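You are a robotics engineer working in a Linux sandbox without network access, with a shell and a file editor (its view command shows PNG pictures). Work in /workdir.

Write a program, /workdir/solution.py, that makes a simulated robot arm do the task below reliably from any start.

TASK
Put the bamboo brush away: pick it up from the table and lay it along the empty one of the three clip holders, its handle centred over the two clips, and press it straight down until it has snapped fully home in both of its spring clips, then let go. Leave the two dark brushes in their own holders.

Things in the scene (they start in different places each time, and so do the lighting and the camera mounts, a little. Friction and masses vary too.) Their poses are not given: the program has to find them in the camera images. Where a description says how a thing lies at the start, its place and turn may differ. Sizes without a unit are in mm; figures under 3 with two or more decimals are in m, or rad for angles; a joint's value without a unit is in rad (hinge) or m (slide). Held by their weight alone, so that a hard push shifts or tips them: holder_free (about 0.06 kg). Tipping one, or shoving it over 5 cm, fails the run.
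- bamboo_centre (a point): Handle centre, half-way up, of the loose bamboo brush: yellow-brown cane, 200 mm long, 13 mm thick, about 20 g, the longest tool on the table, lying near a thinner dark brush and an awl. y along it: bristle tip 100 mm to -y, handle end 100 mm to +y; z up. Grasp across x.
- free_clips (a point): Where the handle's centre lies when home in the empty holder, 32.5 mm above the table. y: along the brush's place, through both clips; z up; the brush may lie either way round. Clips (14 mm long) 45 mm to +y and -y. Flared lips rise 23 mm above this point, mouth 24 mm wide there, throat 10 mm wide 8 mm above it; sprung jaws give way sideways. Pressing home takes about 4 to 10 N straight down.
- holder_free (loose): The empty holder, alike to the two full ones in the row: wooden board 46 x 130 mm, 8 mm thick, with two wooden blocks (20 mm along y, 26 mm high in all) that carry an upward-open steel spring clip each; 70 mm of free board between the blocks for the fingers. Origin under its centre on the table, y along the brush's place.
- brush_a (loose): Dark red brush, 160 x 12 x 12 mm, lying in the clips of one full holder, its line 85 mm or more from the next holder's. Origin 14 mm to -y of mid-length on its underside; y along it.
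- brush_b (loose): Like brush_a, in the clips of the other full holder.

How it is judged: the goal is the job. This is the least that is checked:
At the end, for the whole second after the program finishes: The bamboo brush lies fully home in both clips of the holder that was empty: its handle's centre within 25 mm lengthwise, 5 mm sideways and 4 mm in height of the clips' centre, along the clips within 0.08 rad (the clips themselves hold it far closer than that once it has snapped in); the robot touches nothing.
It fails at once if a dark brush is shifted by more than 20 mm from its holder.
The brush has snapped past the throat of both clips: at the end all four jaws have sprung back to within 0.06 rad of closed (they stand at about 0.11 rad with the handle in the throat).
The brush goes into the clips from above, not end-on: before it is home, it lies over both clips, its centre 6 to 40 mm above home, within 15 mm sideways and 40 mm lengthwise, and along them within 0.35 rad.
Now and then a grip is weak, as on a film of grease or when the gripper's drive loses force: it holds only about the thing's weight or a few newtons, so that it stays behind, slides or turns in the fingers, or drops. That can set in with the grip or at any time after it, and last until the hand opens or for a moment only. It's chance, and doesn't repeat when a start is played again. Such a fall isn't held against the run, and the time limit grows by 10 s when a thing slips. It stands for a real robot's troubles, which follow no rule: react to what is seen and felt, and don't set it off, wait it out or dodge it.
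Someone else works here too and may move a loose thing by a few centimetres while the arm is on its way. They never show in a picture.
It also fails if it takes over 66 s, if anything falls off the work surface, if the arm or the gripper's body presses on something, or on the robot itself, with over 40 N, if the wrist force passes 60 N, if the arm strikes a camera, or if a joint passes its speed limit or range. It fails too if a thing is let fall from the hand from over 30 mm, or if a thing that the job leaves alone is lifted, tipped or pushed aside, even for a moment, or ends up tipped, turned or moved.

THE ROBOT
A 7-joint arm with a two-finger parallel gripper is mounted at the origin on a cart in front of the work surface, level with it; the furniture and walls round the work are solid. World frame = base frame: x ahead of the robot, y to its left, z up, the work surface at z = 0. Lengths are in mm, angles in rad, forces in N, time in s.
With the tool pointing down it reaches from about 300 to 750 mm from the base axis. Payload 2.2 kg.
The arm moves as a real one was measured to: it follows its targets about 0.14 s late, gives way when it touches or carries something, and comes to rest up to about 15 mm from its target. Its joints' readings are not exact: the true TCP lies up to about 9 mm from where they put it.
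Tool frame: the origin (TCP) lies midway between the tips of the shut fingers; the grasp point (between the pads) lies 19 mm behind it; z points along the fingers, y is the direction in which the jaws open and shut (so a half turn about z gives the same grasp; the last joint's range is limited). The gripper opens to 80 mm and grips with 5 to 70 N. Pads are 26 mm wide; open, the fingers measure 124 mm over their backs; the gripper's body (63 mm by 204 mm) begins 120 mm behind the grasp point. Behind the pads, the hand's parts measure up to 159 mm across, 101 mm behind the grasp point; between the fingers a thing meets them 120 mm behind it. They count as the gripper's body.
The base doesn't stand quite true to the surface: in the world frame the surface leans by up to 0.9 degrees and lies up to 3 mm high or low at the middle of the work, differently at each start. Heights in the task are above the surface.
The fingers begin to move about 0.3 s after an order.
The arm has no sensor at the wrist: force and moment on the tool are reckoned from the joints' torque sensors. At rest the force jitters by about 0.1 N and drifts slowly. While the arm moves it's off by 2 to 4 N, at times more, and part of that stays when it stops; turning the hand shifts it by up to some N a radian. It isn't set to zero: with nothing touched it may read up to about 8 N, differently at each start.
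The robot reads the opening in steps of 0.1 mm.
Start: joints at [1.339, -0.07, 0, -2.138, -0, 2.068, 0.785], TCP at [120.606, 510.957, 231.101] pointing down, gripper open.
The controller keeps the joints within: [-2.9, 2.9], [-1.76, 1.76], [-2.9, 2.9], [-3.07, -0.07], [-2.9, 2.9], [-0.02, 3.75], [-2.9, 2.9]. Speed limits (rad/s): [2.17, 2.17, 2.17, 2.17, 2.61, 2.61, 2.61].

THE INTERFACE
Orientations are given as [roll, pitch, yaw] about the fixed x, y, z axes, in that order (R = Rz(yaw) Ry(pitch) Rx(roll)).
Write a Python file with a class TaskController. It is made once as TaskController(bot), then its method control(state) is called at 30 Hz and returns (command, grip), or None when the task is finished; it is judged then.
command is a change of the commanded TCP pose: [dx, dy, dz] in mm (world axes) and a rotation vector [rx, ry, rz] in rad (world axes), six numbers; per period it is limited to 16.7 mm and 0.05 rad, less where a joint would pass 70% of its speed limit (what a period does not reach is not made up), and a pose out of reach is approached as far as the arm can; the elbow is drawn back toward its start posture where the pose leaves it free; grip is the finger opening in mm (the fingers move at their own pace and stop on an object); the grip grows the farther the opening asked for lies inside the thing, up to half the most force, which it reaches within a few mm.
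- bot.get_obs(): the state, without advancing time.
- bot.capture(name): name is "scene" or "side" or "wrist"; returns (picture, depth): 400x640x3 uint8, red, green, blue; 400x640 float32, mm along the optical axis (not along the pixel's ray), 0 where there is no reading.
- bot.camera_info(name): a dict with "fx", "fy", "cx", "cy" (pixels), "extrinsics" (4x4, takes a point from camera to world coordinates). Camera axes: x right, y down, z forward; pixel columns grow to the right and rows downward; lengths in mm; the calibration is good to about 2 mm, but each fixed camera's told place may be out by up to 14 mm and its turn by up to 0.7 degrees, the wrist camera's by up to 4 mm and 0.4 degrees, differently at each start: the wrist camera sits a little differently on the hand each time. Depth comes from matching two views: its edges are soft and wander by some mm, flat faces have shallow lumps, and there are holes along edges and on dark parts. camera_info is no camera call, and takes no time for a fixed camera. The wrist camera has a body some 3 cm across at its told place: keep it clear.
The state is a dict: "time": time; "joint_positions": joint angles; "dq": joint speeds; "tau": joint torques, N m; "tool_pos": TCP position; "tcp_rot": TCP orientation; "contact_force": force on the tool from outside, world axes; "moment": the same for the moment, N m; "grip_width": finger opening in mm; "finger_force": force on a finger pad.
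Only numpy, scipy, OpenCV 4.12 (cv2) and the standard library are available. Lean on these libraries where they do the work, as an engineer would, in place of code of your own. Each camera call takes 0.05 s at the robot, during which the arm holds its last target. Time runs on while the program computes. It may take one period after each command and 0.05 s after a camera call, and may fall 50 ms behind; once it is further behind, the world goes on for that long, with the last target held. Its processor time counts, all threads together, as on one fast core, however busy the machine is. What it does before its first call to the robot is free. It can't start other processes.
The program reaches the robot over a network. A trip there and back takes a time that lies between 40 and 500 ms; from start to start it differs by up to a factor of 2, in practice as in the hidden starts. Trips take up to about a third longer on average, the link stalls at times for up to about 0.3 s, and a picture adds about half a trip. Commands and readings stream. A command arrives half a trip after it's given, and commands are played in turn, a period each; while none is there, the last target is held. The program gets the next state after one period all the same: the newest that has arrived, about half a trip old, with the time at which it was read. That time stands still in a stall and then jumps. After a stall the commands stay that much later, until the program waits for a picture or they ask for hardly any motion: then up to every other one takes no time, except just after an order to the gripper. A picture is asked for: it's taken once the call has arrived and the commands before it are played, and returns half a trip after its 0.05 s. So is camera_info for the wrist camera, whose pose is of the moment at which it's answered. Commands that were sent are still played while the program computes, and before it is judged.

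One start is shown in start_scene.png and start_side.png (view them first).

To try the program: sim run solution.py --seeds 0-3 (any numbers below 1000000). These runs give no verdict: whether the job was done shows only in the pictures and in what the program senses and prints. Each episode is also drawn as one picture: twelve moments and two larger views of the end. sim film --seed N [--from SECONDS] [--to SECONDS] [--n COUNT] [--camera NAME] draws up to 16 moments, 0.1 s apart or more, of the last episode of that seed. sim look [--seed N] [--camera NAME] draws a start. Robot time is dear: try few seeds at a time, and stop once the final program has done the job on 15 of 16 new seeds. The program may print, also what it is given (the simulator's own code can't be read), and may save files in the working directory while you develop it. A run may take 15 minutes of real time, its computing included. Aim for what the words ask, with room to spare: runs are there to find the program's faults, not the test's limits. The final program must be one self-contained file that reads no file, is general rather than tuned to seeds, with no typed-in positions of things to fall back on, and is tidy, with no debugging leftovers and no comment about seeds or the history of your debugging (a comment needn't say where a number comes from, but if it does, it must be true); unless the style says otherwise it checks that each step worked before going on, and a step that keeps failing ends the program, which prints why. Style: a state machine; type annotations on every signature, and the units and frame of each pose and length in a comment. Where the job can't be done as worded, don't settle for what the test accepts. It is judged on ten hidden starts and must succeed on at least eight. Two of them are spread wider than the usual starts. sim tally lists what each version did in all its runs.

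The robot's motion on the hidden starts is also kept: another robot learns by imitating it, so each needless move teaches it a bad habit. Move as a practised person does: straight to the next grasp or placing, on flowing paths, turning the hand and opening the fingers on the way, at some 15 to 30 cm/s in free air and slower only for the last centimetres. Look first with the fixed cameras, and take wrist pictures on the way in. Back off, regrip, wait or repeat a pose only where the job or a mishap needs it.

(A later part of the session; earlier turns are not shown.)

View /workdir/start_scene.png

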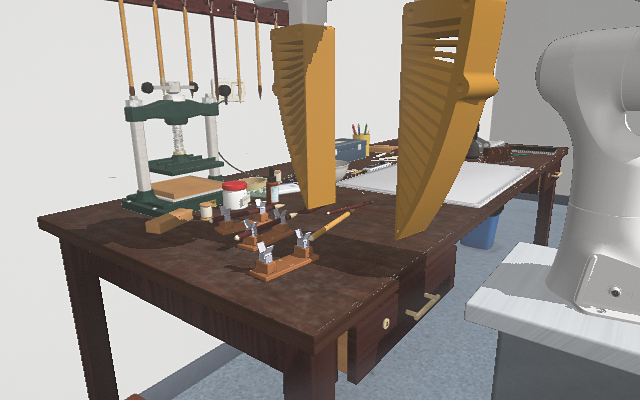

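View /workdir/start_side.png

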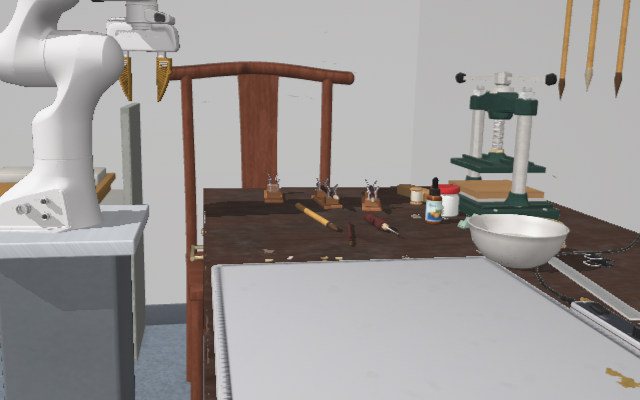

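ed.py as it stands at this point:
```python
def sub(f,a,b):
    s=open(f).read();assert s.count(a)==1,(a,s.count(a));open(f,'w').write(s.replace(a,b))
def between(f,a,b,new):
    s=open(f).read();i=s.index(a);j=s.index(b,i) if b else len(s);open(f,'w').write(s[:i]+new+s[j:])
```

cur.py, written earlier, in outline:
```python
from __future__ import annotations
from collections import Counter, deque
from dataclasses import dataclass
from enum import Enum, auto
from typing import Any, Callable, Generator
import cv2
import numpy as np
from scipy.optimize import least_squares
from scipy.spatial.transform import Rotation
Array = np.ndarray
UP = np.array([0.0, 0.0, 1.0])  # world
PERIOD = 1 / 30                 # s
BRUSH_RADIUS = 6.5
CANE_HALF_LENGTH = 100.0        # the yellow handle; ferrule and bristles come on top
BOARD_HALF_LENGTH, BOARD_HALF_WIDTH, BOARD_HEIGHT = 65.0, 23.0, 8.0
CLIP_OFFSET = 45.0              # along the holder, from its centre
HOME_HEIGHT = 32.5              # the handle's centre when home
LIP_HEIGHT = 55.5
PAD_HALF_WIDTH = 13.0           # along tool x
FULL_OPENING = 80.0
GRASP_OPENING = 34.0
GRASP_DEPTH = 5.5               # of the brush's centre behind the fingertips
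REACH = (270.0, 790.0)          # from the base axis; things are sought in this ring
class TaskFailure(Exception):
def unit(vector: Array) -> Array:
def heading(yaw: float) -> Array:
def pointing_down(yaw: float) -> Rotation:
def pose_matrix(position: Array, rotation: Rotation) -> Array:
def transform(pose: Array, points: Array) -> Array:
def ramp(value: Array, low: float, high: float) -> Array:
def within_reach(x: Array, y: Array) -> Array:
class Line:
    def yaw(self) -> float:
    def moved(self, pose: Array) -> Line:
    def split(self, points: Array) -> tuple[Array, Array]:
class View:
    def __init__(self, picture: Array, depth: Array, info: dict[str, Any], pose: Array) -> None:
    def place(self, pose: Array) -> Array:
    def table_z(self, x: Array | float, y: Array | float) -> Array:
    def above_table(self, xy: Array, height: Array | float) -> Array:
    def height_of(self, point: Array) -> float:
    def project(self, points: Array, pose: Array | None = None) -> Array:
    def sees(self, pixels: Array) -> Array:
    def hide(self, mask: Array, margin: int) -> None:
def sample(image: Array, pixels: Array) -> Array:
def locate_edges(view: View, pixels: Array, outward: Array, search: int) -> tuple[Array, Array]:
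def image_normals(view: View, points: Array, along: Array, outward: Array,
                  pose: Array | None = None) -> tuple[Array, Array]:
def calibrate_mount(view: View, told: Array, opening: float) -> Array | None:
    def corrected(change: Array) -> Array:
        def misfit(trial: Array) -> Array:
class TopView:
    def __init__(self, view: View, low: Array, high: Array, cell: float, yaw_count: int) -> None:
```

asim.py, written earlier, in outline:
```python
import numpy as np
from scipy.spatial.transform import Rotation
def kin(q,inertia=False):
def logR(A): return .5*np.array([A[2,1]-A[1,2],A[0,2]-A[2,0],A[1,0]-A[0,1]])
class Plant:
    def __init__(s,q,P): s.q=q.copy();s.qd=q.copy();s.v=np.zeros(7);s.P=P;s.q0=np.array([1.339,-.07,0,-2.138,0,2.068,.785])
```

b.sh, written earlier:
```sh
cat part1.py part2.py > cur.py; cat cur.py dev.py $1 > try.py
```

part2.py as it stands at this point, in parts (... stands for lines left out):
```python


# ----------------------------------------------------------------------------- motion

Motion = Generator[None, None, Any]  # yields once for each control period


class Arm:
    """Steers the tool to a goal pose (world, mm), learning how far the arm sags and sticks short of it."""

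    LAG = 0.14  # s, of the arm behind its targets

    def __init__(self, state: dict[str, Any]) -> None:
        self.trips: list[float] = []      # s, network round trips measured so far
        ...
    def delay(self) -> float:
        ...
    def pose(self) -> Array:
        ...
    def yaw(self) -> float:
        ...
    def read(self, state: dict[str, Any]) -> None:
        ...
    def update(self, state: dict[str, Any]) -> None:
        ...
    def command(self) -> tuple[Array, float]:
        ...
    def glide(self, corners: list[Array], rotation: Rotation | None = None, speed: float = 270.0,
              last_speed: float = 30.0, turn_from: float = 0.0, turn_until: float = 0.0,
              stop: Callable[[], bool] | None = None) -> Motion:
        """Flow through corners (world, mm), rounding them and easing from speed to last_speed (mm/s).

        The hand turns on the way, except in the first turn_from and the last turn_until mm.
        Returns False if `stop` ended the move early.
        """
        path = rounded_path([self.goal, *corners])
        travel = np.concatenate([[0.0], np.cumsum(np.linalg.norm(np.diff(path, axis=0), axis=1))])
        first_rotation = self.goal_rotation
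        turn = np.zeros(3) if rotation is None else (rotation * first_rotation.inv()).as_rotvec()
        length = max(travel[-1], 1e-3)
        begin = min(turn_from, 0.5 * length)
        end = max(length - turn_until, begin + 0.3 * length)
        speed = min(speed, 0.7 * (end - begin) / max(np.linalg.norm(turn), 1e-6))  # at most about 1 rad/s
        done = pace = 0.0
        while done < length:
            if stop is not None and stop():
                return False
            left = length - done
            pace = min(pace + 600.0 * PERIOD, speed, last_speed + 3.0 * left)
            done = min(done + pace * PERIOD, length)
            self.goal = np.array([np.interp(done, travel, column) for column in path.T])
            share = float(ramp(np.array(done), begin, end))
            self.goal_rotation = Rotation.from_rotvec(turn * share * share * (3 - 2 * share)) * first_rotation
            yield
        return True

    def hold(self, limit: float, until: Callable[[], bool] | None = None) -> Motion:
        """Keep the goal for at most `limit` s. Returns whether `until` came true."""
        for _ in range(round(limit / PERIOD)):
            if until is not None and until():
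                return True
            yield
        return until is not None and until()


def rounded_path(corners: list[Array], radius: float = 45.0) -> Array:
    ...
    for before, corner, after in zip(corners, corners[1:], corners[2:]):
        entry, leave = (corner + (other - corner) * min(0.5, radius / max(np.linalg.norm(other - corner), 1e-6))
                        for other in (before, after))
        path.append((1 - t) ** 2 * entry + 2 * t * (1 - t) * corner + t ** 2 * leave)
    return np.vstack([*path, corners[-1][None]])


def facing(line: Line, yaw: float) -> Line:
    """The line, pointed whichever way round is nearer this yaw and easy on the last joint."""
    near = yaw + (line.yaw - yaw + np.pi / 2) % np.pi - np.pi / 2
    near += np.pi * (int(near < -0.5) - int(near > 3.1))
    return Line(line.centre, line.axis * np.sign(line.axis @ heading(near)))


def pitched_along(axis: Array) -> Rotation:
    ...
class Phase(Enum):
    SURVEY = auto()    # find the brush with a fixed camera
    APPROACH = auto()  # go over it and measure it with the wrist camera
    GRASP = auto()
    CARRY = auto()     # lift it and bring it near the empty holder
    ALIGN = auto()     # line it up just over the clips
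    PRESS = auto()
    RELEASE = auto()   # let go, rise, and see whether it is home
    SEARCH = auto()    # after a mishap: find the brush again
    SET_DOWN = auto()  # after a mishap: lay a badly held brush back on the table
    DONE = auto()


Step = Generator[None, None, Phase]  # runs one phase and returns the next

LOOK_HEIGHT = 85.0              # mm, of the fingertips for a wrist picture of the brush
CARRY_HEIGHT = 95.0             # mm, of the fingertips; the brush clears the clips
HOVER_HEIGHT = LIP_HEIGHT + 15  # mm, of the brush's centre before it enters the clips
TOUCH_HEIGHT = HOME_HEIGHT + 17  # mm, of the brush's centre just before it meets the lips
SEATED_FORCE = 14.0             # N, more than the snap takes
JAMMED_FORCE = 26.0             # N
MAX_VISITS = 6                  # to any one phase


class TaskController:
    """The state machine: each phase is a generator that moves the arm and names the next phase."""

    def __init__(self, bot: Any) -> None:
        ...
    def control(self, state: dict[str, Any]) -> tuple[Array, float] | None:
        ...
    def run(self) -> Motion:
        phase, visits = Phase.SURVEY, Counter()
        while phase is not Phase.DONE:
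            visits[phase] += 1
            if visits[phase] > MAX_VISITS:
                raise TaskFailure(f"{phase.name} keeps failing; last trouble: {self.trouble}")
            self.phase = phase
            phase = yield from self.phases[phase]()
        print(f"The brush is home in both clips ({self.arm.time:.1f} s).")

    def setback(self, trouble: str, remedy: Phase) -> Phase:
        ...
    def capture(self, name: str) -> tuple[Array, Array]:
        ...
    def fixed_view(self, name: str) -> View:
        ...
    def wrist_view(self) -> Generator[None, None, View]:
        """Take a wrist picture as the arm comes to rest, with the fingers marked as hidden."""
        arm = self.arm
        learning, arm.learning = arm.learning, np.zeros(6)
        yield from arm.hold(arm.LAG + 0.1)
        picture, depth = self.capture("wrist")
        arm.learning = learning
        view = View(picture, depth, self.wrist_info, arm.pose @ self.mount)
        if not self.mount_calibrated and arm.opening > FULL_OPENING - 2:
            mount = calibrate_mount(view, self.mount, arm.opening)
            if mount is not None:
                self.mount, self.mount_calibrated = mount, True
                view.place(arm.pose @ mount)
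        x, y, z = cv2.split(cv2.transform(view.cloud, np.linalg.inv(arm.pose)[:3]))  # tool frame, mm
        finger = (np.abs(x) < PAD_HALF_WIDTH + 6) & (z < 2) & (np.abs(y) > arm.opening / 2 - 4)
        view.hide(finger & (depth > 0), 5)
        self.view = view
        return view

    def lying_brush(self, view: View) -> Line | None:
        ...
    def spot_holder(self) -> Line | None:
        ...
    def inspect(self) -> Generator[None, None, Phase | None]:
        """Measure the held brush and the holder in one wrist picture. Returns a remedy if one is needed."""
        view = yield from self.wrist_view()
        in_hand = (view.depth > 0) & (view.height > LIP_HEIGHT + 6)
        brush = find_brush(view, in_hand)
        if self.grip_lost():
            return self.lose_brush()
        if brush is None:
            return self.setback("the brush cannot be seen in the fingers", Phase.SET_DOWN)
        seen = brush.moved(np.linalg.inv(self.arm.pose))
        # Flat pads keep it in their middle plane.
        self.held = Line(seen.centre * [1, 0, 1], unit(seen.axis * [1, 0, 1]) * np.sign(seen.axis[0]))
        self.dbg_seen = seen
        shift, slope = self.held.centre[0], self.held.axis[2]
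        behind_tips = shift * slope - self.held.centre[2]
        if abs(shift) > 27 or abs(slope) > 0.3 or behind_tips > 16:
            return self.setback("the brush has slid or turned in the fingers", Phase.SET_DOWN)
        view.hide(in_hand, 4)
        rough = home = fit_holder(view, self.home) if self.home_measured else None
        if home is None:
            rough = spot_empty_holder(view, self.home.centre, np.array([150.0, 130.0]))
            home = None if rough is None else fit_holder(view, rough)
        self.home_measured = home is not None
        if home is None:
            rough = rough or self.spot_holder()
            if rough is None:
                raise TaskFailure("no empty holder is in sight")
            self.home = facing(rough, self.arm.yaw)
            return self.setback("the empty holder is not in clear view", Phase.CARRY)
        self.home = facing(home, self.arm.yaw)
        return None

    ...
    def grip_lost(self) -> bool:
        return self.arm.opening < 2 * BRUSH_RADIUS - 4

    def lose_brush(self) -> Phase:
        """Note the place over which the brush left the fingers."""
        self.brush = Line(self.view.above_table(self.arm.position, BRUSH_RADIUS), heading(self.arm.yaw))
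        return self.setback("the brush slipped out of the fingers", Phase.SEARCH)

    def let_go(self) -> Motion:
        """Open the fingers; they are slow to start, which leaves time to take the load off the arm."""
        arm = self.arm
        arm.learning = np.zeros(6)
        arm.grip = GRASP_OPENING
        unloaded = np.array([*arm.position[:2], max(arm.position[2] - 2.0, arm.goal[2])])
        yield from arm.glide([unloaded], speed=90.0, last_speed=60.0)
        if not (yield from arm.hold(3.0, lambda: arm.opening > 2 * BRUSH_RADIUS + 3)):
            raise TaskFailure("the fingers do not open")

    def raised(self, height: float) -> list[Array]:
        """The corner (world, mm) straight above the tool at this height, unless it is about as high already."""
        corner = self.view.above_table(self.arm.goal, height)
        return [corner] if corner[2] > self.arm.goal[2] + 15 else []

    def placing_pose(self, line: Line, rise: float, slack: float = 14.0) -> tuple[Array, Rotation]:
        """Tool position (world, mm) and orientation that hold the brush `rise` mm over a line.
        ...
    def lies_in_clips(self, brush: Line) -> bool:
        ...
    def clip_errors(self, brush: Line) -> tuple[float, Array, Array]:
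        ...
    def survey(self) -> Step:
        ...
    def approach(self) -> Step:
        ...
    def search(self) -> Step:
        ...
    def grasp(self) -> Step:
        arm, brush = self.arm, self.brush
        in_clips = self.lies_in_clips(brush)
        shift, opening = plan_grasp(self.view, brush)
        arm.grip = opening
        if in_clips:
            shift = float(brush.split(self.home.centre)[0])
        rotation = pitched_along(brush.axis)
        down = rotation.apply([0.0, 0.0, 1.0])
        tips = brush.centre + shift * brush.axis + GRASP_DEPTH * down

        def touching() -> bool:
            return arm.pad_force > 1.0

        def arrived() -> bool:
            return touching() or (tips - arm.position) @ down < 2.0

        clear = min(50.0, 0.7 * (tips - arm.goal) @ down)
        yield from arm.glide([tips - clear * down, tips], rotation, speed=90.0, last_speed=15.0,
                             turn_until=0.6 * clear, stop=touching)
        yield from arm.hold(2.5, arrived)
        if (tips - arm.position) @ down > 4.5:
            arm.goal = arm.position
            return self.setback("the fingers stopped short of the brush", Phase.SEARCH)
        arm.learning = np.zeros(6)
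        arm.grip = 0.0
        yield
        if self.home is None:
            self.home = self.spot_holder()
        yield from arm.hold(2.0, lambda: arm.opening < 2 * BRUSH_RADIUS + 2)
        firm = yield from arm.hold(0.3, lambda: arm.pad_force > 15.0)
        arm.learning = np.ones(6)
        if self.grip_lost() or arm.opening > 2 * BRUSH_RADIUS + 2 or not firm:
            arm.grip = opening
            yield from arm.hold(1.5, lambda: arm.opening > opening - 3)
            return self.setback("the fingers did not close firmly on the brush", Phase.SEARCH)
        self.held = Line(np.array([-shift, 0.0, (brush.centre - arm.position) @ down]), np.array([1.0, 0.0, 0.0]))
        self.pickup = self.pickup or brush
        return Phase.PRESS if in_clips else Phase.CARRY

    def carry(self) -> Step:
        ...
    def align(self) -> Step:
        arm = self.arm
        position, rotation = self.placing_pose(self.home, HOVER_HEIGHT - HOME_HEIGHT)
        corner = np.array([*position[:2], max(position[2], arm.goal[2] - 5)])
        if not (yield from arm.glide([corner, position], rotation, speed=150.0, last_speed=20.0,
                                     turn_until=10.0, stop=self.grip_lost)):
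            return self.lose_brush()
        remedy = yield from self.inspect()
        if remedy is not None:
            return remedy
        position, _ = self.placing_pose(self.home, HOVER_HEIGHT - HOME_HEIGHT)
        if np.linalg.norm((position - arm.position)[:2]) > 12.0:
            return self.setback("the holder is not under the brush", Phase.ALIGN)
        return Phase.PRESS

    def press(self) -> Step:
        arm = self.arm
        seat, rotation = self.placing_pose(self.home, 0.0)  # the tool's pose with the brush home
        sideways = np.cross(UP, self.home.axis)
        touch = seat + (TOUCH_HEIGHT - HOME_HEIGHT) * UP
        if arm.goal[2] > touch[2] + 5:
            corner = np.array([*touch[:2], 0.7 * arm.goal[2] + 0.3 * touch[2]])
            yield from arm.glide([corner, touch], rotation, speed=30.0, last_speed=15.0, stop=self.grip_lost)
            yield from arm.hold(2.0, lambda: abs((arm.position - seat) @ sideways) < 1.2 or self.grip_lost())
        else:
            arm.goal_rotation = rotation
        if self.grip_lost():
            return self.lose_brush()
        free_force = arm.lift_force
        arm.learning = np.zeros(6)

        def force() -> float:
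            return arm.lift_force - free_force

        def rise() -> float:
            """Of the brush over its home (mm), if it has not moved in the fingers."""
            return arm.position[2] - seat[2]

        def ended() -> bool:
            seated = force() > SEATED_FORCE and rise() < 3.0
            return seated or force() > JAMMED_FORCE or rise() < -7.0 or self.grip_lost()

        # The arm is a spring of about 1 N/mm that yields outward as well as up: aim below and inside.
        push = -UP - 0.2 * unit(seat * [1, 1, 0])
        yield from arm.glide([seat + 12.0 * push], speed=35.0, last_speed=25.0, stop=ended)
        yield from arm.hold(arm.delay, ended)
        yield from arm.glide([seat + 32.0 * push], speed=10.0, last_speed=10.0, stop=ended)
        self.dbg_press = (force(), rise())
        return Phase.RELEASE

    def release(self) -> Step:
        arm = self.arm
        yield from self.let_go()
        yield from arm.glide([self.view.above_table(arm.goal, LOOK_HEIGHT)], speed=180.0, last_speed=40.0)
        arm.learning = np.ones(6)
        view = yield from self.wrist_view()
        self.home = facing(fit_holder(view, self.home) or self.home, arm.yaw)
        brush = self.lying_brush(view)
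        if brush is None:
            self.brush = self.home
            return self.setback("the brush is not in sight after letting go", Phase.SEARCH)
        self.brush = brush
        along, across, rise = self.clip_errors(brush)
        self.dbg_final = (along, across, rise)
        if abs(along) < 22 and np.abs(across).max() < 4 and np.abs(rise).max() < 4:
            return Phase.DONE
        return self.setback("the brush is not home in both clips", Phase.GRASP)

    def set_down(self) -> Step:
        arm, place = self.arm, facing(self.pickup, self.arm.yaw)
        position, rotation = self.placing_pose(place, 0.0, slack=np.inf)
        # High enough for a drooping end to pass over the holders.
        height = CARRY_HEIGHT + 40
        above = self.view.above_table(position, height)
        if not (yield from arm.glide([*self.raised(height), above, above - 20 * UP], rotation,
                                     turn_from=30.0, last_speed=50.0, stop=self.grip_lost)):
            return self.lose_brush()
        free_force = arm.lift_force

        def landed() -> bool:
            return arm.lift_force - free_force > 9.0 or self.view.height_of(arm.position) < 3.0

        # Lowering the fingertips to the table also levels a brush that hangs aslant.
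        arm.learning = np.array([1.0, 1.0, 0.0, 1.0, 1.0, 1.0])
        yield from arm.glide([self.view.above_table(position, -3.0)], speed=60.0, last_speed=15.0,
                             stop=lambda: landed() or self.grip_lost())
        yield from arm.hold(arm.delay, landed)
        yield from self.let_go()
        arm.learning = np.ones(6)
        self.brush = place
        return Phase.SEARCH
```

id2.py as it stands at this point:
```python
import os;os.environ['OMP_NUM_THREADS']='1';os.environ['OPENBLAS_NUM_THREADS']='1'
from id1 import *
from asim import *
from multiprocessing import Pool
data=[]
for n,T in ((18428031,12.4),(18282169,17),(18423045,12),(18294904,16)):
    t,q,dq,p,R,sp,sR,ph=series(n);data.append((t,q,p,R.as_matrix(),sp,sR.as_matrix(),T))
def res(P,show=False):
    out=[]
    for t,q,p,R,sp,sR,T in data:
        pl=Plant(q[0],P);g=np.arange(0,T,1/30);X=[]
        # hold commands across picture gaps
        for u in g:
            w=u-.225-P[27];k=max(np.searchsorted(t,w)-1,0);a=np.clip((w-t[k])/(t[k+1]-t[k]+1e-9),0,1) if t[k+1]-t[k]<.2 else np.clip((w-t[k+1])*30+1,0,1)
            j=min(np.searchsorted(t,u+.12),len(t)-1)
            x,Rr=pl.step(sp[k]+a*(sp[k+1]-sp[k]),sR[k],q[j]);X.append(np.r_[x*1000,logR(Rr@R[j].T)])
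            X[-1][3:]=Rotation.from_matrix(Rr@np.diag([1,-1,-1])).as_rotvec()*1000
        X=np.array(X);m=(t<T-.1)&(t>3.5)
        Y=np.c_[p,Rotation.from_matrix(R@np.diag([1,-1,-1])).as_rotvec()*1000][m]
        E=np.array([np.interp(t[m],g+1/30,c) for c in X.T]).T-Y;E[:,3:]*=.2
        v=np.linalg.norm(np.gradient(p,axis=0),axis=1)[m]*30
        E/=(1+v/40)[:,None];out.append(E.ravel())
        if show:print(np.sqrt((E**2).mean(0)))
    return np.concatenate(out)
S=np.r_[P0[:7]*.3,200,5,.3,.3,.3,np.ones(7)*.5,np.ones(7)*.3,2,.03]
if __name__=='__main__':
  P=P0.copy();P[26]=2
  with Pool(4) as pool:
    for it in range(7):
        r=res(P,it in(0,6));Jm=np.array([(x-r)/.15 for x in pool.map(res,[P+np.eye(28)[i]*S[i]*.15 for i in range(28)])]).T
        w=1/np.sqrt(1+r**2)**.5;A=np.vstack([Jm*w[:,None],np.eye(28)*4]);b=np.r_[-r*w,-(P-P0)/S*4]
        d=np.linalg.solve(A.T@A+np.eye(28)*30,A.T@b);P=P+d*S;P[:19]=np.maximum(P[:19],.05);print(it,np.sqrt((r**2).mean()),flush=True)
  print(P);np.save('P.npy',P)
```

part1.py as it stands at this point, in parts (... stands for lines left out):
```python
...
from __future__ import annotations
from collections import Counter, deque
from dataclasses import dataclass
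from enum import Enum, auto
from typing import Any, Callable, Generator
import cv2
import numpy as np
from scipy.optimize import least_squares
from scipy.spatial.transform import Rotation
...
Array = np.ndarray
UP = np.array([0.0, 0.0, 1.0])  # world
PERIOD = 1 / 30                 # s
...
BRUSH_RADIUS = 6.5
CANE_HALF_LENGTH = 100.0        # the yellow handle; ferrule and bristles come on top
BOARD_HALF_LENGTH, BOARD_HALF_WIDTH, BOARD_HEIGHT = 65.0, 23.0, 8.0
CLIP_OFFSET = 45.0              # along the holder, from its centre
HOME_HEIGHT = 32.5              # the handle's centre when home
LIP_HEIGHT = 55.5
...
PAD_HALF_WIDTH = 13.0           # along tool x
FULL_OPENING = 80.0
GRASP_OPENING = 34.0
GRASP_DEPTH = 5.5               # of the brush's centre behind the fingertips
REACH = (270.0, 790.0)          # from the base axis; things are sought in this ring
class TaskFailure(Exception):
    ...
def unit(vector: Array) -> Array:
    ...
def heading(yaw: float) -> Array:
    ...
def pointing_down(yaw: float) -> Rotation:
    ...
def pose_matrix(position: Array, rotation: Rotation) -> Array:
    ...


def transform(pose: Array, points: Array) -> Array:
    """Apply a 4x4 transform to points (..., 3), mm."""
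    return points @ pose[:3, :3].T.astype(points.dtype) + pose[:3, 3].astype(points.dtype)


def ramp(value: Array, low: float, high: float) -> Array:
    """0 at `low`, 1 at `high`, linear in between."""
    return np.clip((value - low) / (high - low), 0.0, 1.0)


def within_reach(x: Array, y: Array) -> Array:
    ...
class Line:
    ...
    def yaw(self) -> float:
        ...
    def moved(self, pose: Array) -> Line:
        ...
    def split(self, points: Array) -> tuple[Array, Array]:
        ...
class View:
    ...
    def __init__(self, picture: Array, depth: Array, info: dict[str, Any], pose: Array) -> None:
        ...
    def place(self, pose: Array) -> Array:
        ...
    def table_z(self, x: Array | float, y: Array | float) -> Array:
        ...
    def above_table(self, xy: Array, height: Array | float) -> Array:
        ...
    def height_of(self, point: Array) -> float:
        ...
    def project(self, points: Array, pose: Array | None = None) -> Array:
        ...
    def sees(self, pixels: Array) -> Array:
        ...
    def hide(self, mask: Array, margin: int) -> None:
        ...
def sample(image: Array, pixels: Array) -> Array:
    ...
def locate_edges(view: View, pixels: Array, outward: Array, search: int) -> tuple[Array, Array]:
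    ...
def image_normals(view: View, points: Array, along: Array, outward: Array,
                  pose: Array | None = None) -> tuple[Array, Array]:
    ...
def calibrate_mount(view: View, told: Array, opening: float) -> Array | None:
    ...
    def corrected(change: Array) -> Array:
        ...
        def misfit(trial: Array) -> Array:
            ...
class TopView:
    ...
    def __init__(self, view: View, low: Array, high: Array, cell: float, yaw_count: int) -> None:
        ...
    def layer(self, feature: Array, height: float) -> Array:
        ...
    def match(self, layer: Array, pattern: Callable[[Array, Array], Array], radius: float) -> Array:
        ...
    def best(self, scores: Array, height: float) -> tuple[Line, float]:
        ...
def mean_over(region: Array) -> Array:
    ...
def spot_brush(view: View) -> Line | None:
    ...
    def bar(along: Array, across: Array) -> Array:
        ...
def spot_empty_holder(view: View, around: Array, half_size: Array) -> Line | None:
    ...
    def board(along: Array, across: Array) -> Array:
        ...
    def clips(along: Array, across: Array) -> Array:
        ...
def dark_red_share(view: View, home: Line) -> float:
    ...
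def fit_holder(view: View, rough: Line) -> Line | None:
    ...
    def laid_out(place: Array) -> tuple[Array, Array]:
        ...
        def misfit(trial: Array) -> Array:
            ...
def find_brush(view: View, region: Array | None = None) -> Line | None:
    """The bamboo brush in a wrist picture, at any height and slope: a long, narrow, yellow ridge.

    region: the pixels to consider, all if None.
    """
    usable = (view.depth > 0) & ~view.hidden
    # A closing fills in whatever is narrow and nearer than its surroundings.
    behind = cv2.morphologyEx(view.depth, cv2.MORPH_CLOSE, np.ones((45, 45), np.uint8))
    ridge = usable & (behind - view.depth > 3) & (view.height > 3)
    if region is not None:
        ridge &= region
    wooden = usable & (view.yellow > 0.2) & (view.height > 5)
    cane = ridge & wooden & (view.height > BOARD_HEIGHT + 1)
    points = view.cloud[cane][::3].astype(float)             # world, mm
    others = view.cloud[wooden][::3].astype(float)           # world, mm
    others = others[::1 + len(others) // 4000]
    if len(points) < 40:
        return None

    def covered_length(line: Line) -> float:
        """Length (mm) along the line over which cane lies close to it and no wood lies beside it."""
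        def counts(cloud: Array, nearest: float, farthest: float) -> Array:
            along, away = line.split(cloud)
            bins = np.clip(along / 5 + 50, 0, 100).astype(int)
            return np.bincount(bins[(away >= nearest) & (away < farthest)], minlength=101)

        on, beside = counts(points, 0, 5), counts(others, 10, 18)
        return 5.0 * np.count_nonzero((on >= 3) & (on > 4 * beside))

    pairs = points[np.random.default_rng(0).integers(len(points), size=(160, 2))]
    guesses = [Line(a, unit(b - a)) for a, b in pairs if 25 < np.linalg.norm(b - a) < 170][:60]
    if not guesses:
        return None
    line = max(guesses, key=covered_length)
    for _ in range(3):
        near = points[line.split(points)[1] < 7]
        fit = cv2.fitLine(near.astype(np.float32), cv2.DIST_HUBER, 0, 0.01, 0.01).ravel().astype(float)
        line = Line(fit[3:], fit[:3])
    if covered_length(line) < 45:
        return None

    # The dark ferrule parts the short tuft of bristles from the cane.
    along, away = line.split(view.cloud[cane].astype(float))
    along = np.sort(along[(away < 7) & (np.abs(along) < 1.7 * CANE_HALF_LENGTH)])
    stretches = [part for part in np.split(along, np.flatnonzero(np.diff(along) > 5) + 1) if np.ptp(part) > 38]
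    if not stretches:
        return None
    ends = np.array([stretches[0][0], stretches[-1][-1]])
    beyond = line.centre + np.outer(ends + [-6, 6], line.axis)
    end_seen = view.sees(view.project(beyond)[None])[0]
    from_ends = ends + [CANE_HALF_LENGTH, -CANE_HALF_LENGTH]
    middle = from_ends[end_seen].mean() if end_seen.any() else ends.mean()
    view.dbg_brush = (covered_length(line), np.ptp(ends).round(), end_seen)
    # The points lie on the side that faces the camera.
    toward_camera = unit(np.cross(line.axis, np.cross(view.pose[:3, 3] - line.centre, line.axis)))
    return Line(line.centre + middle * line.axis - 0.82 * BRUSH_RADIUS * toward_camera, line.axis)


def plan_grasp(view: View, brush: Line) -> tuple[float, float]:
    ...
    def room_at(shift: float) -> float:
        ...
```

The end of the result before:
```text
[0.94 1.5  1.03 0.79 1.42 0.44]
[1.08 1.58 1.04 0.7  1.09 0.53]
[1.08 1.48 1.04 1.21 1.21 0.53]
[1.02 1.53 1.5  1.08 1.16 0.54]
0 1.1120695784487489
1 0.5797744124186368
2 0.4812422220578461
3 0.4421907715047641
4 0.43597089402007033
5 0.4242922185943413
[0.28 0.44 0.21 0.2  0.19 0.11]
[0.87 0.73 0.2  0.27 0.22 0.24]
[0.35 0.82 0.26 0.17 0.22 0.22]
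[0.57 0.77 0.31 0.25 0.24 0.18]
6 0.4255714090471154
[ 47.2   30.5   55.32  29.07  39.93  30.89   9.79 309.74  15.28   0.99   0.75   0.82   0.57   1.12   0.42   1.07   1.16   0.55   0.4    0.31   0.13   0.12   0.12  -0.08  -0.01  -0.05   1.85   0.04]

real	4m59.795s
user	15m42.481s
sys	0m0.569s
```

```bash
cd /workdir; python3 - <<'E'
from ed import *
f='part2.py'
between(f,"class Arm:","    def glide",'''# The arm's links (modified Denavit-Hartenberg a and d in m, twist in quarter turns), and the way from
# the last joint to the fingertips in m. Stiffness and friction were fitted to its logged motion.
LINKS = [(0, 0.333, 0), (0, 0, -1), (0, 0.316, 1), (0.0825, 0, 1), (-0.0825, 0.384, -1), (0, 0, 1), (0.088, 0, 1)]
TOOL_LENGTH = 0.3123
JOINT_STIFFNESS = np.array([47.0, 30.0, 55.0, 29.0, 40.0, 31.0, 10.0])  # N m / rad
TOOL_STIFFNESS = np.repeat([310.0, 15.0], 3)                            # N / m, N m / rad
JOINT_FRICTION = np.array([0.57, 1.12, 0.42, 1.07, 1.16, 0.55, 0.4])    # N m
TO_MM = np.repeat([1000.0, 1.0], 3)                                     # a twist in m, rad to mm, rad
TUNE = dict(ff=0.85, gain=0.1, eps=1e-3, fb=1.0, tilt=0.0)


def jacobian(joints: Array) -> Array:
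    """6x7: the tool's twist (world, m and rad) per rad of each joint."""
    frame, origin, axes, origins = np.eye(3), np.zeros(3), [], []
    for (a, d, twist), angle in zip(LINKS, joints):
        origin = origin + a * frame[:, 0]
        frame = frame @ cv2.Rodrigues(np.array([twist * np.pi / 2, 0, 0]))[0] @ cv2.Rodrigues(angle * UP)[0]
        origin = origin + d * frame[:, 2]
        axes.append(frame[:, 2])
        origins.append(origin)
    tips = origin + TOOL_LENGTH * frame[:, 2]
    return np.vstack([np.cross(axes, tips - np.array(origins)).T, np.transpose(axes)])


class Arm:
    """Steers the tool to a goal pose (world, mm).

    The arm is a spring with sticky joints, so the commanded pose leads the goal by what the joints'
    friction takes up, and is trimmed by whatever offset the readings show to be left.
    """

    LAG = 0.14  # s, of the arm behind its targets

    def __init__(self, state: dict[str, Any]) -> None:
        self.trips: list[float] = []      # s, network round trips measured so far
        self.clock = self.time = state["time"]
        self.read(state)
        self.goal, self.goal_rotation = self.position, self.rotation  # world, mm
        self.aim, self.aim_rotation = self.position, self.rotation    # the goal, trimmed
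        self.sent, self.sent_rotation = self.position, self.rotation  # the commanded pose
        self.grip = FULL_OPENING          # mm, opening asked for
        self.push = 0.0                   # N, straight down, on top of the goal
        self.offset = np.zeros(4)         # reached minus aimed: world x, y, z in mm, and yaw
        self.trimming = True              # off while in contact
        self.sliding = np.zeros(7)        # -1 to 1: the way each joint was last asked to move
        self.history: deque[Array] = deque(maxlen=90)  # time, then the aim's x, y, z and yaw

    @property
    def delay(self) -> float:
        """Time (s) from a command to the reading that shows its effect."""
        return float(np.median(self.trips or [0.25])) + self.LAG

    @property
    def pose(self) -> Array:
        """Tool to world, mm."""
        return pose_matrix(self.position, self.rotation)

    @property
    def yaw(self) -> float:
        return yaw_of(self.goal_rotation)

    def read(self, state: dict[str, Any]) -> None:
        self.time = state["time"]
        self.joints = np.array(state["joint_positions"], float)
        self.position = np.array(state["tool_pos"], float)            # world, mm
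        self.rotation = Rotation.from_euler("xyz", state["tcp_rot"])  # tool to world
        self.lift_force = float(state["contact_force"][2])            # N, world z, not zeroed
        self.opening = float(state["grip_width"])                     # mm
        self.pad_force = float(state["finger_force"])                 # N

    def update(self, state: dict[str, Any]) -> None:
        """Take in a state, and compare it with the aim that it answers."""
        fresh = state["time"] > self.time
        self.read(state)
        self.clock = max(self.clock + (0.0 if fresh else PERIOD), self.time)
        if not (fresh and self.trimming and self.history):
            return
        times, *aims = np.array(self.history).T
        before, then, after = np.array([np.interp(self.time - self.delay + np.array([-0.2, 0.0, 0.1]), times, aim)
                                        for aim in aims]).T
        surprise = np.append(self.position, yaw_of(self.rotation)) - then - self.offset
        # While the arm moves, an error in the delay looks like an offset, mostly along the way.
        velocity, spin = np.split((after - before) / 0.3, [3])
        surprise[:3] -= velocity * (surprise[:3] @ velocity) / (velocity @ velocity + 20.0 ** 2)
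        surprise[3:] /= 1 + (spin / 0.05) ** 2
        self.offset += TUNE['gain'] * surprise / (1 + (velocity @ velocity / 80.0 ** 2) ** 2)
        limit = np.array([12.0, 12.0, 12.0, 0.04])
        self.offset = np.clip(self.offset, -limit, limit)

    def command(self) -> tuple[Array, float]:
        """The next change of the commanded pose (world, mm and rad), and the opening (mm)."""
        aim = self.goal - self.offset[:3]
        aim_rotation = Rotation.from_rotvec(-self.offset[3] * UP) * self.goal_rotation
        advance = np.append(aim - self.aim, (aim_rotation * self.aim_rotation.inv()).as_rotvec())
        if self.history and self.clock - self.history[-1][0] > 2 * PERIOD:  # the aim was held meanwhile
            self.history.append(np.append(self.clock - PERIOD, self.history[-1][1:]))
        self.history.append(np.array([self.clock, *aim, yaw_of(aim_rotation)]))
        self.aim, self.aim_rotation = aim, aim_rotation

        jac = jacobian(self.joints)
        self.sliding = np.clip(self.sliding + np.linalg.pinv(jac) @ (advance / TO_MM) / TUNE['eps'], -1.0, 1.0)
        torque = TUNE['ff'] * JOINT_FRICTION * self.sliding - self.push * jac[2]
        stiffness = np.diag(JOINT_STIFFNESS) + jac.T @ np.diag(TOOL_STIFFNESS) @ jac
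        lead = TO_MM * (jac @ np.linalg.solve(stiffness, torque))

        step = aim + lead[:3] - self.sent
        turn = (Rotation.from_rotvec(lead[3:]) * aim_rotation * self.sent_rotation.inv()).as_rotvec()
        step *= min(1.0, 12.0 / max(np.linalg.norm(step), 1e-9))
        turn *= min(1.0, 0.04 / max(np.linalg.norm(turn), 1e-9))
        self.sent, self.sent_rotation = self.sent + step, Rotation.from_rotvec(turn) * self.sent_rotation
        return np.append(step, turn), self.grip

''')
sub(f,'''def facing(''','''def yaw_of(rotation: Rotation) -> float:
    """Yaw of tool x in the world, unwrapped round the middle of the last joint's range."""
    x = rotation.apply([1.0, 0.0, 0.0])
    return float(np.arctan2(-x[0], x[1]) + np.pi / 2)


def facing(''')
E
sh b.sh; cat > off.py <<'E'
import os;os.environ['OMP_NUM_THREADS']='1';os.environ['OPENBLAS_NUM_THREADS']='1'
import cur,sys
from cur import *
from asim import *
from multiprocessing import Pool
np.set_printoptions(precision=2,suppress=True,linewidth=200)
PF=np.load('P.npy')
def episode(a):
    seed,tune=a;cur.TUNE.update(tune);rg=np.random.default_rng(seed);P=PF.copy();P[12:19]*=rg.uniform(.75,1.3,7);P[19:26]+=rg.normal(0,.1,7)*[1,2,1,2,.5,.5,.2];P[26]+=rg.normal(0,1)
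    trip=rg.uniform(.2,.45);nd=int(round((trip+.04)*30))
    B=np.array([rg.uniform(380,660),rg.uniform(-160,0),1.]);by=1.57+rg.uniform(-.4,.4)
    H=np.array([rg.uniform(330,700),rg.uniform(100,280),0.]);hy=1.57+rg.uniform(-.4,.4)
    pl=Plant(np.array([1.339,-.07,0,-2.138,0,2.068,.785]),P);x,R=kin(pl.q)[:2]
    S=dict(t=0,x=x,R=R)
    def st(): return dict(time=S['t'],joint_positions=pl.q,tool_pos=S['x']*1000,tcp_rot=Rotation.from_matrix(S['R']).as_euler('xyz'),contact_force=np.zeros(3),grip_width=80,finger_force=0)
    arm=Arm(st());arm.trips=[trip*rg.uniform(.9,1.15)];Q=[(arm.sent,arm.sent_rotation.as_matrix())]*nd;tr=[]
    def tick(c=True):
        if c: arm.command()
        Q.append((arm.sent,arm.sent_rotation.as_matrix()));S['x'],S['R']=pl.step(*Q.pop(0));S['t']+=1/30
        if c: arm.update(st())
        tr.append(np.r_[S['x']*1000,yaw_of(Rotation.from_matrix(S['R']))])
    def run(g):
        for _ in g: tick()
    def pic():
        arm.trimming=False;run(arm.hold(.24));k=len(tr)
        for _ in range(int((1.5*trip+.1)*30)):tick(False)
        arm.read(st());arm.trimming=True
        return np.linalg.norm((tr[-1]-tr[min(k+nd-1,len(tr)-1)])[:2])
    run(arm.glide([B+np.r_[rg.normal(0,12,2),84]],pointing_down(by+rg.normal(0,.06)),turn_until=30));m0=pic()
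    run(arm.glide([B+[0,0,50],B],pointing_down(by),speed=90,last_speed=15,turn_until=30));k=len(tr)
    run(arm.hold(2.5,lambda:arm.position[2]<B[2]+2));w=(len(tr)-k)/30;arm.trimming=False;run(arm.hold(.8));arm.trimming=True
    g=[(tr[-1][:3]-B)@heading(by+np.pi/2),tr[-1][2]-B[2],w]
    r=pointing_down(hy+rg.normal(0,.04))
    run(arm.glide([B+[0,0,95],H+r.apply([-50,14,0])+np.r_[rg.normal(0,12,2),95]],r,speed=240,turn_from=65));m1=pic()
    hov=tune.get('hov',64);p=H+[0,0,hov]
    run(arm.glide([np.r_[p[:2],arm.goal[2]-5],p],pointing_down(hy),speed=150,last_speed=20,turn_until=10));m2=pic();s=heading(hy+np.pi/2);e0=(tr[-1][:3]-H)@s
    H=H+np.r_[rg.normal(0,.5,2),0];k=len(tr);v=tune.get('v',30)
    run(arm.glide([H+[0,0,hov-6],H+[0,0,25]],pointing_down(hy),speed=v,last_speed=v));run(arm.hold(.6))
    T=np.array(tr[k:]);e=[(T[np.argmax(T[:,2]<z),:3]-H)@s for z in(48,43,37)]
    return [*g,m0,m1,m2,e0,*e,(T[np.argmax(T[:,2]<43),3]-hy)*45]
if __name__=='__main__':
  print('grasp lat, z, wait | pic motion x3 | hover, 48,43,37, yaw')
  with Pool(4) as pool:
    for tune in eval(sys.argv[1]):
        r=np.array(pool.map(episode,[(s,{**cur.TUNE,**tune}) for s in range(32)]))
        print(tune,'\n  rms',np.sqrt((r**2).mean(0)),'\n  max',abs(r).max(0),'meanz',r[:,1].mean().round(2),flush=True)
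E
time python3 off.py "[dict(ff=0),dict(),dict(ff=1),dict(ff=.7),dict(gain=.05),dict(gain=.2),dict(eps=3e-4),dict(eps=3e-3),dict(v=20),dict(hov=72)]"
```

```text
grasp lat, z, wait | pic motion x3 | hover, 48,43,37, yaw
{'ff': 0} 
  rms [0.77 1.71 0.85 0.79 0.8  0.43 3.08 1.25 1.09 0.9  0.38] 
  max [2.01 4.68 1.47 1.68 1.2  0.66 6.8  3.01 2.5  1.97 0.83] meanz -1.1
{} 
  rms [1.38 2.14 0.44 0.92 0.77 0.34 1.81 0.83 0.88 0.71 0.15] 
  max [3.54 5.44 1.13 1.7  1.23 0.83 4.4  2.09 2.79 1.88 0.39] meanz -1.25
{'ff': 1} 
  rms [1.48 2.19 0.38 0.94 0.77 0.37 1.57 0.83 0.82 0.6  0.13] 
  max [3.16 5.33 0.67 2.13 1.23 0.99 3.99 1.93 2.75 1.53 0.37] meanz -1.34
{'ff': 0.7} 
  rms [1.16 2.24 0.45 0.91 0.78 0.31 2.05 0.83 0.93 0.92 0.18] 
  max [2.72 5.87 0.97 1.68 1.23 0.75 3.94 2.   2.53 2.03 0.52] meanz -1.27
{'gain': 0.05} 
  rms [1.27 2.64 0.32 0.92 0.77 0.35 1.88 0.63 0.74 0.77 0.17] 
  max [2.76 6.24 0.47 1.99 1.23 0.85 4.69 2.08 2.86 2.62 0.37] meanz -2.03
{'gain': 0.2} 
  rms [1.35 2.07 0.53 0.93 0.78 0.34 1.8  0.91 0.8  0.65 0.15] 
  max [3.64 5.33 1.17 1.59 1.23 0.8  3.89 2.1  2.34 1.76 0.45] meanz -1.41
{'eps': 0.0003} 
  rms [0.91 2.22 0.45 0.92 0.79 0.36 1.85 0.75 0.77 0.64 0.14] 
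  max [1.98 5.27 1.1  1.82 1.18 0.77 3.51 1.81 2.11 1.64 0.36] meanz -1.46
{'eps': 0.003} 
  rms [2.18 2.64 0.36 0.92 0.78 0.26 1.81 0.81 0.92 0.89 0.15] 
  max [4.02 7.64 0.6  1.77 1.25 0.84 4.4  2.39 3.27 3.14 0.48] meanz -1.31
{'v': 20} 
  rms [1.38 2.14 0.44 0.92 0.77 0.34 1.81 0.69 0.73 0.67 0.13] 
  max [3.54 5.44 1.13 1.7  1.23 0.83 4.4  1.59 2.07 1.63 0.4 ] meanz -1.25
{'hov': 72} 
  rms [1.38 2.14 0.44 0.92 0.77 0.28 1.73 0.76 0.66 0.66 0.14] 
  max [3.54 5.44 1.13 1.7  1.23 0.71 4.31 1.86 1.67 1.37 0.45] meanz -1.25

real	1m54.299s
user	7m8.137s
sys	0m0.504s
```

```bash
cd /workdir; python3 - <<'E'
from ed import *
f='part1.py'
between(f,"    beyond = line.centre + np.outer(ends","    # The points lie on the side",'''    middle = ends.mean()
    if np.ptp(ends) < 1.85 * CANE_HALF_LENGTH:
        # Part of it is out of sight: measure from the end that lies in the open, if one does.
        in_sight = np.pad(~view.hidden[1:-1, 1:-1], 1).astype(np.uint8)
        pixels = view.project(line.centre + np.outer(ends, line.axis))
        margins = sample(cv2.distanceTransform(in_sight, cv2.DIST_L2, 3), pixels[None])[0]
        if margins.max() > 10:
            end = margins.argmax()
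            middle = ends[end] + (1 - 2 * end) * (CANE_HALF_LENGTH - 3)  # the cap is not yellow
    view.dbg_brush = (covered_length(line), np.ptp(ends).round())
''')
f='part2.py'
sub(f,"TUNE = dict(ff=0.85, gain=0.1, eps=1e-3, fb=1.0, tilt=0.0)\n","")
sub(f,"TUNE['gain']","0.1");sub(f,"TUNE['eps']","3e-4");sub(f,"TUNE['ff']","0.9")
sub(f,'''        learning, arm.learning = arm.learning, np.zeros(6)
''','''        arm.trimming = False
''')
sub(f,"        arm.learning = learning\n","        arm.trimming = True\n")
between(f,"    def let_go","    def raised",'''    def let_go(self) -> Motion:
        """Open the fingers; they are slow to start, which leaves time to take the load off the arm."""
        arm = self.arm
        arm.grip = GRASP_OPENING
        rest = arm.position - 1.5 * UP
        for goal, push in zip(np.linspace(arm.goal, rest, 8), np.linspace(arm.push, 0.0, 8)):
            arm.goal, arm.push = goal, push
            yield
        if not (yield from arm.hold(3.0, lambda: arm.opening > 2 * BRUSH_RADIUS + 2)):
            raise TaskFailure("the fingers do not open")

''')
sub(f,'''    def hold(self''','''    def bear_down(self, limit: float, until: Callable[[], bool]) -> Motion:
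        """Push harder, up to `limit` N, until told. Returns whether `until` came true."""
        while self.push < limit and not until():
            self.push += 15.0 * PERIOD
            yield
        return (yield from self.hold(self.delay + 0.2, until))

    def hold(self''')
sub(f,'''        arm.learning = np.zeros(6)
        arm.grip = 0.0
''','''        arm.trimming = False
        arm.grip = 0.0
''')
sub(f,'''        arm.learning = np.ones(6)
        if self.grip_lost() or arm.opening >''','''        arm.trimming = True
        if self.grip_lost() or arm.opening >''')
sub(f,"> 12.0:\n            return self.setback(\"the holder is not under","> 8.0:\n            return self.setback(\"the holder is not under")
between(f,"    def press(self)","    def release",'''    def press(self) -> Step:
        arm = self.arm
        seat, rotation = self.placing_pose(self.home, 0.0)  # the tool's pose with the brush home
        free_force = arm.lift_force                         # N, with nothing touched

        def rise() -> float:
            """Of the brush over its home (mm), if it has not moved in the fingers."""
            return float(arm.position[2] - seat[2])

        def ended() -> bool:
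            force = arm.lift_force - free_force
            seated = force > SEATED_FORCE and rise() < 2.5
            return seated or force > JAMMED_FORCE or rise() < -7.0 or self.grip_lost()

        over = np.array([*seat[:2], arm.goal[2] - 5.0])
        for _ in arm.glide([over, seat], rotation, speed=30.0, turn_until=TOUCH_RISE + 8, stop=ended):
            arm.trimming = rise() > TOUCH_RISE
            if arm.trimming:
                free_force += 0.1 * (arm.lift_force - free_force)
            arm.push = PRESS_FORCE * float(ramp(arm.goal[2] - seat[2], TOUCH_RISE - 3, 0.0))
            yield
        arm.trimming = False
        if not (yield from arm.hold(arm.delay + 0.15, ended)):
            yield from arm.bear_down(JAMMED_FORCE, ended)
        self.dbg_press = (arm.lift_force - free_force, rise())
        return Phase.RELEASE

''')
sub(f,'''        arm.learning = np.ones(6)
        view = yield from self.wrist_view()
        self.home = facing(fit''','''        view = yield from self.wrist_view()
        self.home = facing(fit''')
between(f,"        arm.learning = np.array([1.0, 1.0, 0.0","        self.brush = place",'''        arm.trimming = False
        yield from arm.glide([self.view.above_table(position, 0.0)], speed=60.0, last_speed=15.0,
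                             stop=lambda: landed() or self.grip_lost())
        if not (yield from arm.hold(arm.delay, landed)):
            yield from arm.bear_down(SEATED_FORCE, landed)
        yield from self.let_go()
''')
between(f,"HOVER_HEIGHT = ","MAX_VISITS",'''HOVER_RISE = 40.0               # mm, of the brush over its home for the last look; it clears the lips
TOUCH_RISE = 17.0               # mm, of the brush over its home just before it meets the lips
SEATED_FORCE = 11.0             # N, more than the snap takes
PRESS_FORCE = 15.0              # N
JAMMED_FORCE = 26.0             # N
''')
s=open(f).read().replace("HOVER_HEIGHT - HOME_HEIGHT","HOVER_RISE");open(f,'w').write(s)
E
grep -n learning part2.py; sed -i 's/def ramp(value: Array, /def ramp(value: Array | float, /' part1.py; sed -i 's/ramp(np.array(done)/ramp(done/' part2.py; sh b.sh; sim run try.py --seeds 0,2,3,4
```

```text
seed 0: ran (16.44 s, 0.44 s of it while the program computed)
  peaks (forces smoothed over 0.04 s; joint_speed as a share of its limit): {'wrist_N': 23.39, 'joint_speed': 0.39}
  printed:
    0.0 SURVEY w80.5 f0 | brush [ 460.  -120.     6.5] 1.440 0.000
    0.6 APPROACH w80.5 f0
    4.1 GRASP w80.0 f0 | brush [ 462.8 -141.9    9.9] 1.495 0.006 | b225.0 193.0 room 56.4 fit [] found []
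    7.0 CARRY w10.6 f35 | home [540.  232.   35.6] 1.440 0.000 | held [-0.  0. -6.] 0.000 0.000
    9.4 ALIGN w10.6 f35 | home [556.6 232.   39.9] 1.422 0.009 | held [-0.7 -0.  -6.3] 0.000 -0.003 | seen [-0.7 -0.6 -6.3] 0.006 -0.003 | b75.0 74.0 room -1 fit [40.   49.    0.13] found [(0.97, 0.71), (0.0, 0.55), (0.52, 0.21)]
    11.1 PRESS w10.6 f35 | home [557.9 231.9  40.6] 1.421 0.011 | held [-0.7 -0.  -6.5] 0.000 0.000 | seen [-0.7 -0.2 -6.5] 0.001 0.000 | b75.0 74.0 room -1 fit [26.   32.    0.15] found []
    12.9 RELEASE w10.7 f35 | press 40.93 -1.5
    The brush is home in both clips (14.9 s).
    14.5 RELEASE w34.0 f0 | brush [557.9 231.   40.1] 1.432 0.010 | home [557.5 231.9  39.8] 1.420 0.010 | final -0.89 [-1.    0.08] [0.25 0.31] | b140.0 152.0 room -1 fit [59.   66.    0.33] found []
    /workdir/d/r_19147866.pk mount True [ 3.31 -2.08  0.11]
seed 2: ran (17.92 s, 0.53 s of it while the program computed)
  peaks (forces smoothed over 0.04 s; joint_speed as a share of its limit): {'wrist_N': 26.55, 'joint_speed': 0.39}; upsets: ['bamboo was moved 19 mm at 3.5 s']
  printed:
    0.0 SURVEY w80.5 f0 | brush [616.   -4.    6.5] 1.440 0.000
    0.7 APPROACH w80.5 f0
    4.2 GRASP w80.0 f0 | brush [633.4 -32.2   8.3] 1.394 0.011 | b220.0 192.0 room 115.2 fit [] found []
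    7.3 CARRY w10.6 f35 | home [428.  120.   19.9] 1.440 0.000 | held [-0.   0.  -5.2] 0.000 0.000
    9.8 s: the empty holder is not in clear view; going to CARRY.
    10.5 ALIGN w10.6 f35 | home [445.7 100.3  33.9] 1.439 0.007 | held [-6.4 -0.  -5.6] 0.000 0.015 | seen [-6.4 -1.  -5.6] 0.014 0.015 | b70.0 68.0 room -1 fit [40.   53.    0.15] found [(0.0, 0.7), (0.99, 0.55), (0.0, 0.23)]
    12.3 PRESS w10.6 f35 | home [445.6 100.8  34.6] 1.442 0.008 | held [-6.2  0.  -5.8] -0.000 0.019 | seen [-6.2  0.5 -5.8] -0.008 0.019 | b70.0 69.0 room -1 fit [29.   34.    0.51] found []
    14.3 RELEASE w10.7 f35 | press 44.23 -1.28
    The brush is home in both clips (16.4 s).
    15.9 RELEASE w34.0 f0 | brush [446.3  97.9  34.8] 1.441 0.008 | home [446.5 100.3  34.5] 1.428 0.007 | final -2.37 [-0.66  0.54] [0.22 0.29] | b140.0 144.0 room -1 fit [54.   61.    0.49] found []
    /workdir/d/r_19154462.pk mount True [ 4.99 -0.06 -0.14]
seed 3: ran (17.78 s, 0.43 s of it while the program computed)
  peaks (forces smoothed over 0.04 s; joint_speed as a share of its limit): {'wrist_N': 24.32, 'joint_speed': 0.43}; upsets: ['bamboo was moved 25 mm at 3.5 s']
  printed:
    0.0 SURVEY w80.5 f0 | brush [608.  -28.    6.5] 1.963 0.000
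    0.9 APPROACH w80.5 f0
    4.5 GRASP w80.0 f0 | brush [594.8 -19.9   7.4] 1.971 -0.003 | b225.0 193.0 room 30.3 fit [] found []
    7.8 CARRY w10.7 f35 | home [588.  216.   32.2] 1.571 0.000 | held [-0.   0.  -5.5] 0.000 0.000
    9.7 ALIGN w10.7 f35 | home [600.2 197.2  35.1] 1.590 -0.001 | held [-1.  -0.  -6.4] 0.000 0.017 | seen [-1.  -0.5 -6.4] 0.007 0.017 | b75.0 73.0 room -1 fit [39.   45.    0.25] found [(0.0, 0.47), (0.86, 0.36)]
    11.5 PRESS w10.7 f35 | home [599.9 197.6  35.3] 1.600 0.000 | held [-0.9 -0.  -6.4] 0.000 0.018 | seen [-0.9 -0.3 -6.4] 0.007 0.018 | b75.0 74.0 room -1 fit [33.   38.    0.33] found []
    13.9 RELEASE w10.7 f35 | press 21.07 -1.52
    The brush is home in both clips (16.2 s).
    15.6 RELEASE w34.0 f0 | brush [602.1 196.1  35.4] 1.608 0.003 | home [601.9 197.1  35.2] 1.594 -0.000 | final -0.97 [-0.86  0.49] [0.07 0.34] | b140.0 153.0 room -1 fit [57.   64.    0.24] found []
    /workdir/d/r_19152208.pk mount True [ 0.84 -0.99  1.02]
seed 4: ran (22.98 s, 0.43 s of it while the program computed)
  peaks (forces smoothed over 0.04 s; joint_speed as a share of its limit): {'wrist_N': 27.06, 'joint_speed': 0.42}
  printed:
    0.0 SURVEY w80.5 f0 | brush [588.  -60.    6.5] 1.833 0.000
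    0.8 APPROACH w80.5 f0
    4.4 GRASP w80.0 f0 | brush [596.1 -65.2  12.3] 1.787 -0.002 | b225.0 193.0 room 28.2 fit [] found []
    7.4 CARRY w10.6 f35 | home [344.  244.   42.4] 1.440 0.000 | held [-0.   0.  -5.7] 0.000 0.000
    8.1 s: the brush slipped out of the fingers; going to SEARCH.
    8.1 SEARCH w8.5 f0 | brush [599.7 -66.4  12.3] 1.769 0.000
    9.6 GRASP w80.0 f0 | brush [600.4 -68.2  13.3] 1.795 -0.008 | b220.0 192.0 room 34.4 fit [] found []
    12.9 CARRY w9.5 f35 | home [344.  244.   42.4] 1.440 0.000 | held [-0.   0.  -5.7] 0.000 0.000
    15.5 ALIGN w9.1 f35 | home [360.3 227.7  39.6] 1.436 -0.003 | held [ 1.3 -0.  -5.4] 0.000 0.011 | seen [ 1.3 -0.4 -5.4] 0.005 0.011 | b80.0 76.0 room -1 fit [41.  45.   0.2] found [(0.0, 0.43)]
    17.1 PRESS w9.1 f35 | home [359.7 228.8  39.6] 1.441 -0.002 | held [ 1.  -0.  -5.3] 0.000 0.009 | seen [ 1.  -0.8 -5.3] 0.009 0.009 | b80.0 76.0 room -1 fit [28.   33.    0.52] found []
    19.2 RELEASE w9.3 f35 | press 43.72 -1.61
    The brush is home in both clips (21.4 s).
    20.9 RELEASE w34.0 f0 | brush [360.8 227.6  39.6] 1.448 -0.003 | home [360.1 228.3  39.5] 1.423 -0.003 | final -0.6 [-1.95  0.27] [0.09 0.08] | b130.0 154.0 room -1 fit [53.   60.    0.53] found []
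    /workdir/d/r_19166960.pk mount True [ 0.59  0.22 -3.51]
seed 0 drawn, picture: /workdir/pics/film_17_0.png
seed 2 drawn, picture: /workdir/pics/film_17_2.png
seed 3 drawn, picture: /workdir/pics/film_17_3.png
seed 4 drawn, picture: /workdir/pics/film_17_4.png
4 run
```

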